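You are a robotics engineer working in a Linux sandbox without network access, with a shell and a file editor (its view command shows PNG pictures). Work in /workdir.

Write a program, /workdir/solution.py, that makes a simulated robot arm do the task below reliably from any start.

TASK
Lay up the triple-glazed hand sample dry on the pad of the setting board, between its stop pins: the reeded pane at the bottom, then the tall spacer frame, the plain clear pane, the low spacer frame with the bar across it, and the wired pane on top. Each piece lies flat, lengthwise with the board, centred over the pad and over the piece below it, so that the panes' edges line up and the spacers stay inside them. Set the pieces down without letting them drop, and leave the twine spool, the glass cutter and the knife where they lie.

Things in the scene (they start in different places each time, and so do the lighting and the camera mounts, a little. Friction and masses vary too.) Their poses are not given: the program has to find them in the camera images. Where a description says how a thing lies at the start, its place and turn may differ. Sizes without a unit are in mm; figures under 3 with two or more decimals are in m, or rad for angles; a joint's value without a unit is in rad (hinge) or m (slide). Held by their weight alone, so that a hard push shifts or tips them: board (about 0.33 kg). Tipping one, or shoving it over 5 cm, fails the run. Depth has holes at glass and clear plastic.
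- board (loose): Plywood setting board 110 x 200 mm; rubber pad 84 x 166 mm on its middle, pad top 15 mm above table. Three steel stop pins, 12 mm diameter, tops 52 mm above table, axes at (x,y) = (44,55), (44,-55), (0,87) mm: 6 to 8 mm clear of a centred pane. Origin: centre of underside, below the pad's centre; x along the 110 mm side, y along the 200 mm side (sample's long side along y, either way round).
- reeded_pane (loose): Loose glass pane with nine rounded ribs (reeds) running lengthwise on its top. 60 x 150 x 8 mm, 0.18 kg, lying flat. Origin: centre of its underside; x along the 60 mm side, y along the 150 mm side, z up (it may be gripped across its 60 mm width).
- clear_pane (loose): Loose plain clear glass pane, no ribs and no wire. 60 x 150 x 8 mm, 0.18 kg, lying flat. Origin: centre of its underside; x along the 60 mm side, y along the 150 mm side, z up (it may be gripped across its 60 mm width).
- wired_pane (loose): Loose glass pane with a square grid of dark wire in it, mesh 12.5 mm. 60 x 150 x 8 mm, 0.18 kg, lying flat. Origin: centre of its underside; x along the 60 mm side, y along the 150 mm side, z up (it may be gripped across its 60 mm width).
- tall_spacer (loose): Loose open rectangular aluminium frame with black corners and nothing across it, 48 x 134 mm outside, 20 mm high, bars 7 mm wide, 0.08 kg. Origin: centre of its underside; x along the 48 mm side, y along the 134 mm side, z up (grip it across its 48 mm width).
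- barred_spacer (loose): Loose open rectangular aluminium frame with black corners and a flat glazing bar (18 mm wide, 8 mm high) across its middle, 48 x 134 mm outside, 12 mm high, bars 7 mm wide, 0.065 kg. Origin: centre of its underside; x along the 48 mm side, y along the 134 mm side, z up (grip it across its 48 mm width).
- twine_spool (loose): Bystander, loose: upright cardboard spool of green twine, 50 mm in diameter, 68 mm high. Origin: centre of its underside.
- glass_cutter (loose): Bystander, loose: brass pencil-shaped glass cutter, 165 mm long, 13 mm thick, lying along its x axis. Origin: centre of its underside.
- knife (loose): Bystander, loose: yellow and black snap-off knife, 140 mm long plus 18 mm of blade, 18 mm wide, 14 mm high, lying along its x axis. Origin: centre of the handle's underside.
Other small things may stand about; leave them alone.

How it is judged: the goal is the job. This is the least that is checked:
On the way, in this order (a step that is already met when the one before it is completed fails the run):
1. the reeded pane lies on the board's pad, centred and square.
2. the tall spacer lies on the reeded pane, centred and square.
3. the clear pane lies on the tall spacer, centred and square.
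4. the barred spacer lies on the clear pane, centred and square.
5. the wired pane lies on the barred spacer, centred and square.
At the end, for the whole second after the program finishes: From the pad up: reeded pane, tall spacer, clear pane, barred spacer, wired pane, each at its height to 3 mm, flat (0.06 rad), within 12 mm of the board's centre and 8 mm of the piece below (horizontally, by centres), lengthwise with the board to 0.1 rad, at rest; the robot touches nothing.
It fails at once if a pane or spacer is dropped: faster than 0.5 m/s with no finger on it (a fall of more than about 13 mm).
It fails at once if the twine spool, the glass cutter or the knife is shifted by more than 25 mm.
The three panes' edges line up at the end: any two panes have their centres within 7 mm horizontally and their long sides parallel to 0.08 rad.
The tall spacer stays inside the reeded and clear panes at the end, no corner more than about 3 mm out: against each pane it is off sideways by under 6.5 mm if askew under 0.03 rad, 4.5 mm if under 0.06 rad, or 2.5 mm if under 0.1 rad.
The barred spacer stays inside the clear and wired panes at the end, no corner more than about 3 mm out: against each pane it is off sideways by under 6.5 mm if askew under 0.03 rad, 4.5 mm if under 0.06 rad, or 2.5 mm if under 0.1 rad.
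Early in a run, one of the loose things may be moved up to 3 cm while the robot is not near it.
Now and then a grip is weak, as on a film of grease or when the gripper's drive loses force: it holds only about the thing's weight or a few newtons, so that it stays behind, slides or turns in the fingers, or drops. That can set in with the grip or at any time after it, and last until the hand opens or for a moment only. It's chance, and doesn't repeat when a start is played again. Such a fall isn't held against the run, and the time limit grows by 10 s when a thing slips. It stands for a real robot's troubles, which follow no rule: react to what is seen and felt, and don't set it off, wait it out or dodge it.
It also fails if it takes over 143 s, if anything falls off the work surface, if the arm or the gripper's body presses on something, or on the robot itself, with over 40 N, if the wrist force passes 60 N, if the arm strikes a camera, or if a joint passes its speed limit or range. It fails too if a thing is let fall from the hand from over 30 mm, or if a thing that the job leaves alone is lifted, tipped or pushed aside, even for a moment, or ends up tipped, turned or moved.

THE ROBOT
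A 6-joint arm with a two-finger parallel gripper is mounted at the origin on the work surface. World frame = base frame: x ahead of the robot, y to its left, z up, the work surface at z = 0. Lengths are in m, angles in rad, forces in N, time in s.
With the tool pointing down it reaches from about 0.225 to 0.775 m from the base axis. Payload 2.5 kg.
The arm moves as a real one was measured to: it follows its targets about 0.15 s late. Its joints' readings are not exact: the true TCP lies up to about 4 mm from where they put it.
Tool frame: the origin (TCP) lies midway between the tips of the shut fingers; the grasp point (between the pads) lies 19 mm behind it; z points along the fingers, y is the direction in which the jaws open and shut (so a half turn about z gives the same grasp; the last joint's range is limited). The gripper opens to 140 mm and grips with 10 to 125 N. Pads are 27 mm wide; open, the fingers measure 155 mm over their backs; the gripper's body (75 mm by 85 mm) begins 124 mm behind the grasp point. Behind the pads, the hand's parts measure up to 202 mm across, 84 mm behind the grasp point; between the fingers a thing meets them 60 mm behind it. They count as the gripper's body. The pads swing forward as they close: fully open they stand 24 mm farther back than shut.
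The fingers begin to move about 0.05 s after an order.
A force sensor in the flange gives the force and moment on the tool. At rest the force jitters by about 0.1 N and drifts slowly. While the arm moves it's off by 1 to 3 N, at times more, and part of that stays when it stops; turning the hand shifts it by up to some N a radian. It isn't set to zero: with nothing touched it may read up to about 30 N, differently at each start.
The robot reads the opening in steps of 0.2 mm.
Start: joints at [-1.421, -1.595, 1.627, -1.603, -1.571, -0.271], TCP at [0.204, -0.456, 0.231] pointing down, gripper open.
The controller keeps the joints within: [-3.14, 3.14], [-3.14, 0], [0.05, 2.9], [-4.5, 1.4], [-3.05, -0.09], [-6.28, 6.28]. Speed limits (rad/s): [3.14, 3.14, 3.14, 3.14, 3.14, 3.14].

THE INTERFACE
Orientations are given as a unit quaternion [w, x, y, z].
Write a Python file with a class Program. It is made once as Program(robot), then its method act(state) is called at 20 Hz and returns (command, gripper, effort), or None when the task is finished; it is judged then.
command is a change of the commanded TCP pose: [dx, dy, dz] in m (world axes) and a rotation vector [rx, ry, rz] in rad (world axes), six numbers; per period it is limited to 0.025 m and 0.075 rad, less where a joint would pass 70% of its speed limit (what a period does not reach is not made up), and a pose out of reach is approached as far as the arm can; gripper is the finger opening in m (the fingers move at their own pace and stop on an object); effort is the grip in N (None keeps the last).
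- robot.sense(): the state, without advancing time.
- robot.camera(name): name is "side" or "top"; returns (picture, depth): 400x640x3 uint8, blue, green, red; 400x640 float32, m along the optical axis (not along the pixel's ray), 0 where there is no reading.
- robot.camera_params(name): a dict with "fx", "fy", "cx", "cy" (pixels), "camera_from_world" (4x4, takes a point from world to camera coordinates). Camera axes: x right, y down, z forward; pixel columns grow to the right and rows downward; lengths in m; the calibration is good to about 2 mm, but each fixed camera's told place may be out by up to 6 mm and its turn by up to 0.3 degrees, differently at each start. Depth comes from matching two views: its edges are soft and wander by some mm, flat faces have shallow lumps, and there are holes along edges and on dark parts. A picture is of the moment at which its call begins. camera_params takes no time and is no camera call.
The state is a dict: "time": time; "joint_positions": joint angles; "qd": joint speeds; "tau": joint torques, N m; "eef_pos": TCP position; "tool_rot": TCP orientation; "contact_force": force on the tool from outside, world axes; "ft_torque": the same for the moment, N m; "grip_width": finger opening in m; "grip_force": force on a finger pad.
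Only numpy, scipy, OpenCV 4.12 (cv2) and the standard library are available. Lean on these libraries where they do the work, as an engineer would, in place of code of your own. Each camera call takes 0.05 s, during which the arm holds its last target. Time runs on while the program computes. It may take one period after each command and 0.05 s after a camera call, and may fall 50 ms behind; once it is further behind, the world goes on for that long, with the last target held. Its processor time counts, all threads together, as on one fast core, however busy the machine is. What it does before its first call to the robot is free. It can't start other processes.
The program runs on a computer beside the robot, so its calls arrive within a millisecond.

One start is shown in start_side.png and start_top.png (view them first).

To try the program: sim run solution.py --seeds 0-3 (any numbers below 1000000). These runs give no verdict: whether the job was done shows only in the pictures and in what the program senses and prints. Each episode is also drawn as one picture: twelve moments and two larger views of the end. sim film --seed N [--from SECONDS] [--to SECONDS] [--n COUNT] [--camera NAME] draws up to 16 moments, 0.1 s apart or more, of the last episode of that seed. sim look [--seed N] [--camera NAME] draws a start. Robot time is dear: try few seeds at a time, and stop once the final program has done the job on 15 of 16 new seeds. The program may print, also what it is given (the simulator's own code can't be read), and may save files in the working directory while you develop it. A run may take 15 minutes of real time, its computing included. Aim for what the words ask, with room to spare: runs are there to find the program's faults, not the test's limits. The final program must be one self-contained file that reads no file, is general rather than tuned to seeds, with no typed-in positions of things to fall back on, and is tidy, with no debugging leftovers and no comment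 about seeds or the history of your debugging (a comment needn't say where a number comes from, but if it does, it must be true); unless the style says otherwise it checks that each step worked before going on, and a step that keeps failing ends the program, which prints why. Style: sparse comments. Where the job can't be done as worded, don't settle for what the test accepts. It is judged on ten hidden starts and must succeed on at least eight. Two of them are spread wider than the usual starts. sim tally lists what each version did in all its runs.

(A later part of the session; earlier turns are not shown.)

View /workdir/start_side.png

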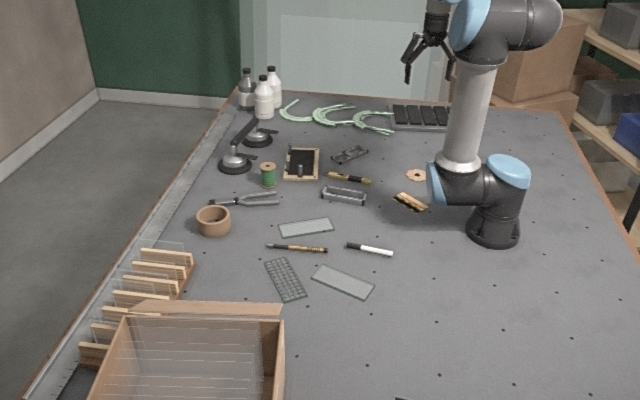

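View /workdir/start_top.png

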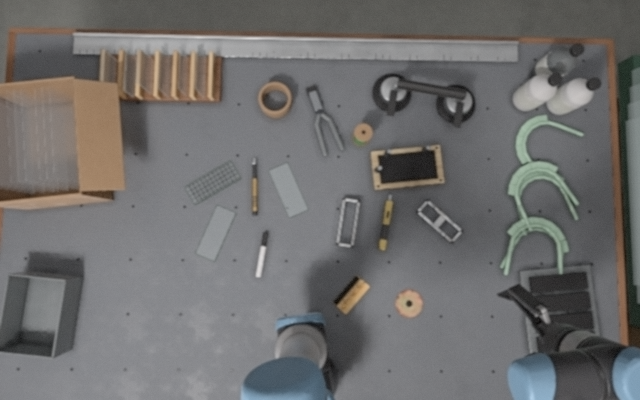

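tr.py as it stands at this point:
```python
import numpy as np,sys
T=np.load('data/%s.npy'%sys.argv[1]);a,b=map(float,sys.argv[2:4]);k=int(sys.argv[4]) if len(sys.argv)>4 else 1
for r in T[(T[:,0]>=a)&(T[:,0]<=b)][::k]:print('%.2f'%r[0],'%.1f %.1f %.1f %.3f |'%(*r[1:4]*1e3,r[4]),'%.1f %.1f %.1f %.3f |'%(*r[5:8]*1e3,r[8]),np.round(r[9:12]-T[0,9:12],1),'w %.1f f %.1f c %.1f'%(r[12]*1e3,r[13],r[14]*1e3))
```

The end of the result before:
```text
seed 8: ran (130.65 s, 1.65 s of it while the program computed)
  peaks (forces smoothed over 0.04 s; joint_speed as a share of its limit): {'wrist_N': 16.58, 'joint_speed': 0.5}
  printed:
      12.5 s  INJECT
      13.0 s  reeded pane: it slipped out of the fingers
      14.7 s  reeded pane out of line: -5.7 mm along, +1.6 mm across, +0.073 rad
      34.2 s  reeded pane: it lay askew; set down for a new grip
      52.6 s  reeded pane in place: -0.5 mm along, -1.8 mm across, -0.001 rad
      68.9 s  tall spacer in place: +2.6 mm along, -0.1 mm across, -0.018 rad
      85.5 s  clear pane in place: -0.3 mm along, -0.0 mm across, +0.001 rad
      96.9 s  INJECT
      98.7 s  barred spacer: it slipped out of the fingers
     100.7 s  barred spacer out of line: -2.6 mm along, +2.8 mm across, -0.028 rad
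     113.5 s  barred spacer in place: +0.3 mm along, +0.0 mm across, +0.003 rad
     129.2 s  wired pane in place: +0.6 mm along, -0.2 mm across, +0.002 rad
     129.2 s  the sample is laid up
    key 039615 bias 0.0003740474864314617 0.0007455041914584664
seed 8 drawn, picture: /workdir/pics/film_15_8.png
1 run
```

```bash
cd /workdir; sed -n '/INJECT/,/askew/p' data/039615.log | head -30; python3 tr.py 039615 16.5 34.2 6 | cut -c1-120; sim film --seed 8 --from 12.4 --to 34 --n 16
```

```text
  12.5 == INJECT
  13.0 == reeded pane: it slipped out of the fingers
  14.7 SHOT 7 top
  14.7   bright board z=0.000 (378.1 -328.9 1.684)->(378.4 -329.1 1.688) 0.93
  14.7   holes reeded pane z=0.015 (378.4 -329.1 -1.454)->(379.4 -323.2 -1.380) 0.99
  14.7 == reeded pane out of line: -5.7 mm along, +1.6 mm across, +0.073 rad
  14.7   search tall spacer (661.0 -45.0 0.175) 0.79
  14.7   bright tall spacer z=0.000 (661.0 -45.0 0.175)->(661.6 -46.6 0.183) 0.80
  14.7   search clear pane (553.0 -435.0 0.349) 0.98
  14.7   holes clear pane z=0.000 (553.0 -435.0 0.349)->(553.1 -436.7 0.331) 0.99
  14.7   search barred spacer (499.0 441.0 -0.698) 0.71
  14.7   bright barred spacer z=0.000 (499.0 441.0 -0.698)->(500.0 439.5 -0.721) 0.88
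  14.7   search wired pane (607.0 348.0 1.222) 0.98
  14.7   holes wired pane z=0.000 (607.0 348.0 1.222)->(607.9 349.0 1.207) 0.77
  14.7   holes reeded pane z=0.015 (378.4 -329.1 -1.454)->(379.4 -323.2 -1.380) 0.99
  14.7 ROOM (0, array([0.013, 0.013])) bias 0.000307388276086196 None
  25.5 OBS (0.2 0.1 0.000) True state [ 0.2 -0.8 -0.1 -0.2  0.2  0.   0.1 -0.1  0.2]
  34.2 == reeded pane: it lay askew; set down for a new grip
  96.9 == INJECT
  98.7 == barred spacer: it slipped out of the fingers
 100.7 SHOT 15 top
 100.7   bright board z=0.000 (379.8 -329.5 1.687)->(380.1 -329.8 1.690) 0.91
 100.7   holes barred spacer z=0.051 (378.0 -329.2 -1.455)->(380.4 -326.3 -1.483) 0.86
 100.7 == barred spacer out of line: -2.6 mm along, +2.8 mm across, -0.028 rad
 100.7   search wired pane (607.0 348.0 1.222) 0.98
 100.7   holes wired pane z=0.000 (607.0 348.0 1.222)->(607.9 349.0 1.207) 0.77
 100.7   holes barred spacer z=0.051 (378.0 -329.2 -1.455)->(380.4 -326.3 -1.483) 0.86
 100.7 ROOM (0, array([0.013, 0.013])) bias 0.0002566634511715557 0.0007455041914584664
 104.8 OBS (-0.3 -0.2 -0.000) True state [ 0.1 -2.5 -0.8  4.4 -3.4 -0.6  0.3 -0.1 -0.3]
 107.0 SHOT 16 top
16.52 379.1 -319.6 99.9 -1.378 | 379.3 -320.2 100.0 -1.380 | [-0.7  1.9 -0.3] w 86.1 f 0.0 c 86.0
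16.82 379.4 -320.4 94.3 -1.380 | 379.3 -320.2 69.8 -1.380 | [-0.5  0.7  1.7] w 86.1 f 0.0 c 86.0
17.12 379.2 -320.1 55.8 -1.380 | 379.3 -320.2 48.2 -1.380 | [-0.1  2.4 -0.5] w 86.1 f 0.0 c 86.0
17.43 379.3 -320.2 48.1 -1.380 | 379.3 -320.2 45.2 -1.380 | [-0.2  1.   0.2] w 86.1 f 0.0 c 86.0
17.73 379.2 -320.2 42.9 -1.380 | 379.3 -320.2 39.2 -1.380 | [-0.8  1.7 -0.4] w 86.1 f 0.0 c 86.0
18.02 379.3 -320.1 36.9 -1.380 | 379.3 -320.2 33.2 -1.380 | [-0.5  2.   0.3] w 86.1 f 0.0 c 86.0
18.32 379.3 -320.2 30.9 -1.380 | 379.3 -320.2 27.2 -1.380 | [ 0.3  1.2 -0.5] w 86.1 f 0.0 c 86.0
18.62 379.3 -320.2 24.9 -1.380 | 379.3 -320.2 22.5 -1.380 | [-0.4  1.1  0.1] w 86.1 f 0.0 c 86.0
18.93 379.3 -320.2 21.8 -1.380 | 379.3 -320.2 20.2 -1.380 | [-1.2  1.7  0. ] w 86.1 f 0.0 c 86.0
19.23 379.3 -320.2 19.2 -1.380 | 379.3 -320.2 17.5 -1.380 | [-0.6  1.5  0.2] w 86.1 f 0.0 c 86.0
19.52 379.3 -320.2 16.5 -1.380 | 379.3 -320.2 14.8 -1.380 | [-0.2  1.5  0.5] w 86.1 f 0.0 c 86.0
19.82 379.2 -320.1 15.2 -1.380 | 379.3 -320.2 20.5 -1.380 | [-1.2  1.5 -0.6] w 86.1 f 0.0 c 86.0
20.12 379.3 -320.2 20.8 -1.380 | 379.3 -320.2 21.1 -1.380 | [-1.   1.4 -0.4] w 86.1 f 0.0 c 83.0
20.43 379.3 -320.2 21.0 -1.380 | 379.3 -320.2 21.1 -1.380 | [-0.9  0.8 -0.5] w 77.0 f 0.0 c 74.0
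20.73 379.3 -320.2 21.0 -1.380 | 379.3 -320.2 21.1 -1.380 | [-1.   1.  -0.5] w 68.0 f 0.0 c 65.0
21.02 379.3 -320.2 21.0 -1.380 | 379.3 -320.2 21.1 -1.380 | [-1.2  1.  -0.3] w 59.2 f 0.0 c 56.0
21.32 379.0 -320.5 21.2 -1.380 | 379.3 -320.2 21.1 -1.380 | [-3.9  1.1  3.8] w 50.1 f 2.2 c 48.0
21.62 379.0 -320.6 21.4 -1.380 | 379.3 -320.2 21.1 -1.380 | [-4.   1.4  6.3] w 48.0 f 3.6 c 58.0
21.93 379.2 -320.2 21.1 -1.380 | 379.3 -320.2 21.1 -1.380 | [-0.9  1.2 -0.2] w 77.7 f 0.0 c 86.0
22.23 379.3 -320.2 21.0 -1.380 | 379.3 -320.2 19.1 -1.380 | [-1.1  1.2  0. ] w 86.1 f 0.0 c 86.0
22.52 379.3 -320.2 16.8 -1.380 | 379.3 -320.2 14.5 -1.380 | [-0.4  1.8 -0.2] w 86.1 f 0.0 c 86.0
22.82 379.3 -320.2 13.8 -1.380 | 379.3 -320.2 12.2 -1.380 | [-0.9  0.6  0.6] w 86.1 f 0.0 c 86.0
23.12 379.3 -320.1 11.2 -1.380 | 379.3 -320.2 9.5 -1.380 | [-0.6  2.   0.7] w 86.1 f 0.0 c 86.0
23.43 379.2 -320.2 8.5 -1.380 | 379.3 -320.2 6.8 -1.380 | [-1.   1.3  0.1] w 86.1 f 0.0 c 86.0
23.73 379.3 -320.1 7.2 -1.380 | 379.3 -320.2 12.5 -1.380 | [-0.3  1.  -1. ] w 86.1 f 0.3 c 86.0
24.02 379.3 -320.2 12.8 -1.380 | 379.3 -320.2 13.1 -1.380 | [-0.4  0.4 -0.2] w 86.1 f 0.0 c 83.0
24.32 379.2 -320.2 13.1 -1.380 | 379.3 -320.2 13.1 -1.380 | [-0.6  0.7 -0.3] w 77.0 f 0.0 c 74.0
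24.62 379.3 -320.2 13.1 -1.380 | 379.3 -320.2 13.1 -1.380 | [-0.1  0.6 -0.4] w 68.0 f 0.0 c 65.0
24.93 379.6 -320.3 13.4 -1.380 | 379.3 -320.2 13.1 -1.380 | [1.1 2.7 4.9] w 59.4 f 11.0 c 56.0
25.23 379.3 -320.1 13.9 -1.380 | 379.3 -320.2 14.3 -1.380 | [-0.   1.2 -1.9] w 57.5 f 40.2 c 48.0
25.52 379.2 -320.0 14.1 -1.380 | 379.3 -320.2 15.3 -1.380 | [-0.   1.2 -2.2] w 57.5 f 40.2 c 48.0
25.82 379.2 -320.0 19.8 -1.380 | 379.3 -320.2 26.1 -1.380 | [ 0.   0.5 -2.4] w 57.5 f 40.2 c 48.0
26.12 379.1 -319.9 28.3 -1.380 | 379.3 -320.2 51.4 -1.380 | [-0.6  1.9 -3.9] w 57.5 f 40.2 c 48.0
26.43 379.4 -320.4 78.7 -1.380 | 379.3 -320.2 117.9 -1.380 | [ 0.   1.6 -3. ] w 57.5 f 40.2 c 48.0
26.73 379.4 -320.3 122.3 -1.380 | 380.7 -316.6 125.0 -1.368 | [-0.8  1.7 -1.6] w 57.5 f 40.2 c 48.0
27.02 390.9 -290.3 124.7 -1.277 | 414.1 -229.0 125.0 -1.066 | [-2.1 -0.7 -1.9] w 57.5 f 40.2 c 48.0
27.32 430.7 -188.4 124.9 -0.926 | 455.8 -119.6 125.0 -0.690 | [ 2.5  1.3 -2. ] w 57.5 f 40.2 c 48.0
27.62 472.2 -79.5 124.9 -0.550 | 496.1 -13.8 125.0 -0.326 | [ 2.7  0.3 -2.5] w 57.5 f 40.2 c 48.0
27.93 501.7 0.5 124.8 -0.277 | 504.5 8.0 125.0 -0.251 | [ 3.9  1.5 -1.3] w 57.5 f 40.2 c 48.0
28.23 504.3 7.9 124.8 -0.251 | 504.5 8.0 123.5 -0.251 | [ 3.1 -0.5 -1.9] w 57.5 f 40.2 c 48.0
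28.52 504.6 8.0 112.8 -0.250 | 504.5 8.0 88.2 -0.251 | [ 4.1  0.3 -1.9] w 57.5 f 40.3 c 48.0
28.82 504.4 8.0 73.0 -0.251 | 504.5 8.0 59.0 -0.251 | [ 3.2  0.3 -1.8] w 57.5 f 40.3 c 48.0
29.12 504.3 8.1 58.9 -0.250 | 504.5 8.0 55.8 -0.251 | [ 3.6 -0.5 -1.7] w 57.5 f 40.3 c 48.0
29.43 504.3 8.0 52.2 -0.250 | 504.5 8.0 46.8 -0.251 | [ 3.8  0.  -2. ] w 57.5 f 40.3 c 48.0
29.73 504.3 8.0 43.3 -0.250 | 504.5 8.0 37.8 -0.251 | [ 3.5  0.8 -2. ] w 57.5 f 40.3 c 48.0
30.02 504.3 8.0 34.3 -0.251 | 504.5 8.0 28.8 -0.251 | [ 3.2 -1.1 -1.2] w 57.5 f 40.3 c 48.0
30.32 504.3 8.1 25.2 -0.251 | 504.5 8.0 19.8 -0.251 | [ 3.7 -0.3 -1.3] w 57.5 f 40.3 c 48.0
30.62 504.2 8.0 18.9 -0.250 | 504.5 8.0 17.6 -0.251 | [ 4.2  0.1 -1.9] w 57.5 f 40.3 c 48.0
30.93 504.3 8.0 16.1 -0.250 | 504.5 8.0 14.0 -0.251 | [ 4.  -0.5 -2.2] w 57.5 f 40.3 c 48.0
31.23 504.3 8.0 12.5 -0.251 | 504.5 8.0 10.4 -0.251 | [ 3.5  0.3 -1.8] w 57.5 f 40.3 c 48.0
31.52 504.3 8.0 8.9 -0.250 | 504.5 8.0 6.8 -0.251 | [ 4.   0.2 -1.7] w 57.5 f 40.3 c 48.0
31.82 504.3 8.1 5.3 -0.250 | 504.5 8.0 3.2 -0.251 | [ 4.1 -0.4 -1.9] w 57.5 f 40.3 c 48.0
32.12 504.3 8.0 1.7 -0.250 | 504.5 8.0 -0.4 -0.251 | [ 3.4 -0.2 -2.2] w 57.5 f 40.3 c 48.0
32.42 504.8 7.9 -1.4 -0.250 | 504.5 8.0 -1.3 -0.251 | [ 0.3 -0.3 13.9] w 57.5 f 41.5 c 48.0
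32.73 504.6 7.9 -1.2 -0.251 | 504.5 8.0 -1.3 -0.251 | [ 2.7 -1.1 -1.1] w 57.8 f 35.3 c 58.1
33.02 504.3 8.0 -1.4 -0.250 | 504.5 8.0 -1.8 -0.251 | [ 3.2 -0.6 -1.9] w 59.2 f 15.8 c 59.1
33.33 504.9 7.9 -1.5 -0.250 | 504.5 8.0 -1.6 -0.251 | [ 3.8 -0.5  1.9] w 59.2 f 13.1 c 59.1
33.62 504.5 8.0 -1.6 -0.250 | 504.5 8.0 -1.6 -0.251 | [ 3.7 -0.7 -0.2] w 59.9 f 5.1 c 60.2
33.92 504.5 8.0 -1.6 -0.251 | 504.5 8.0 -1.6 -0.251 | [ 3.5 -1.   0. ] w 70.1 f 0.0 c 76.3
picture: /workdir/pics/part_0_8.png
```

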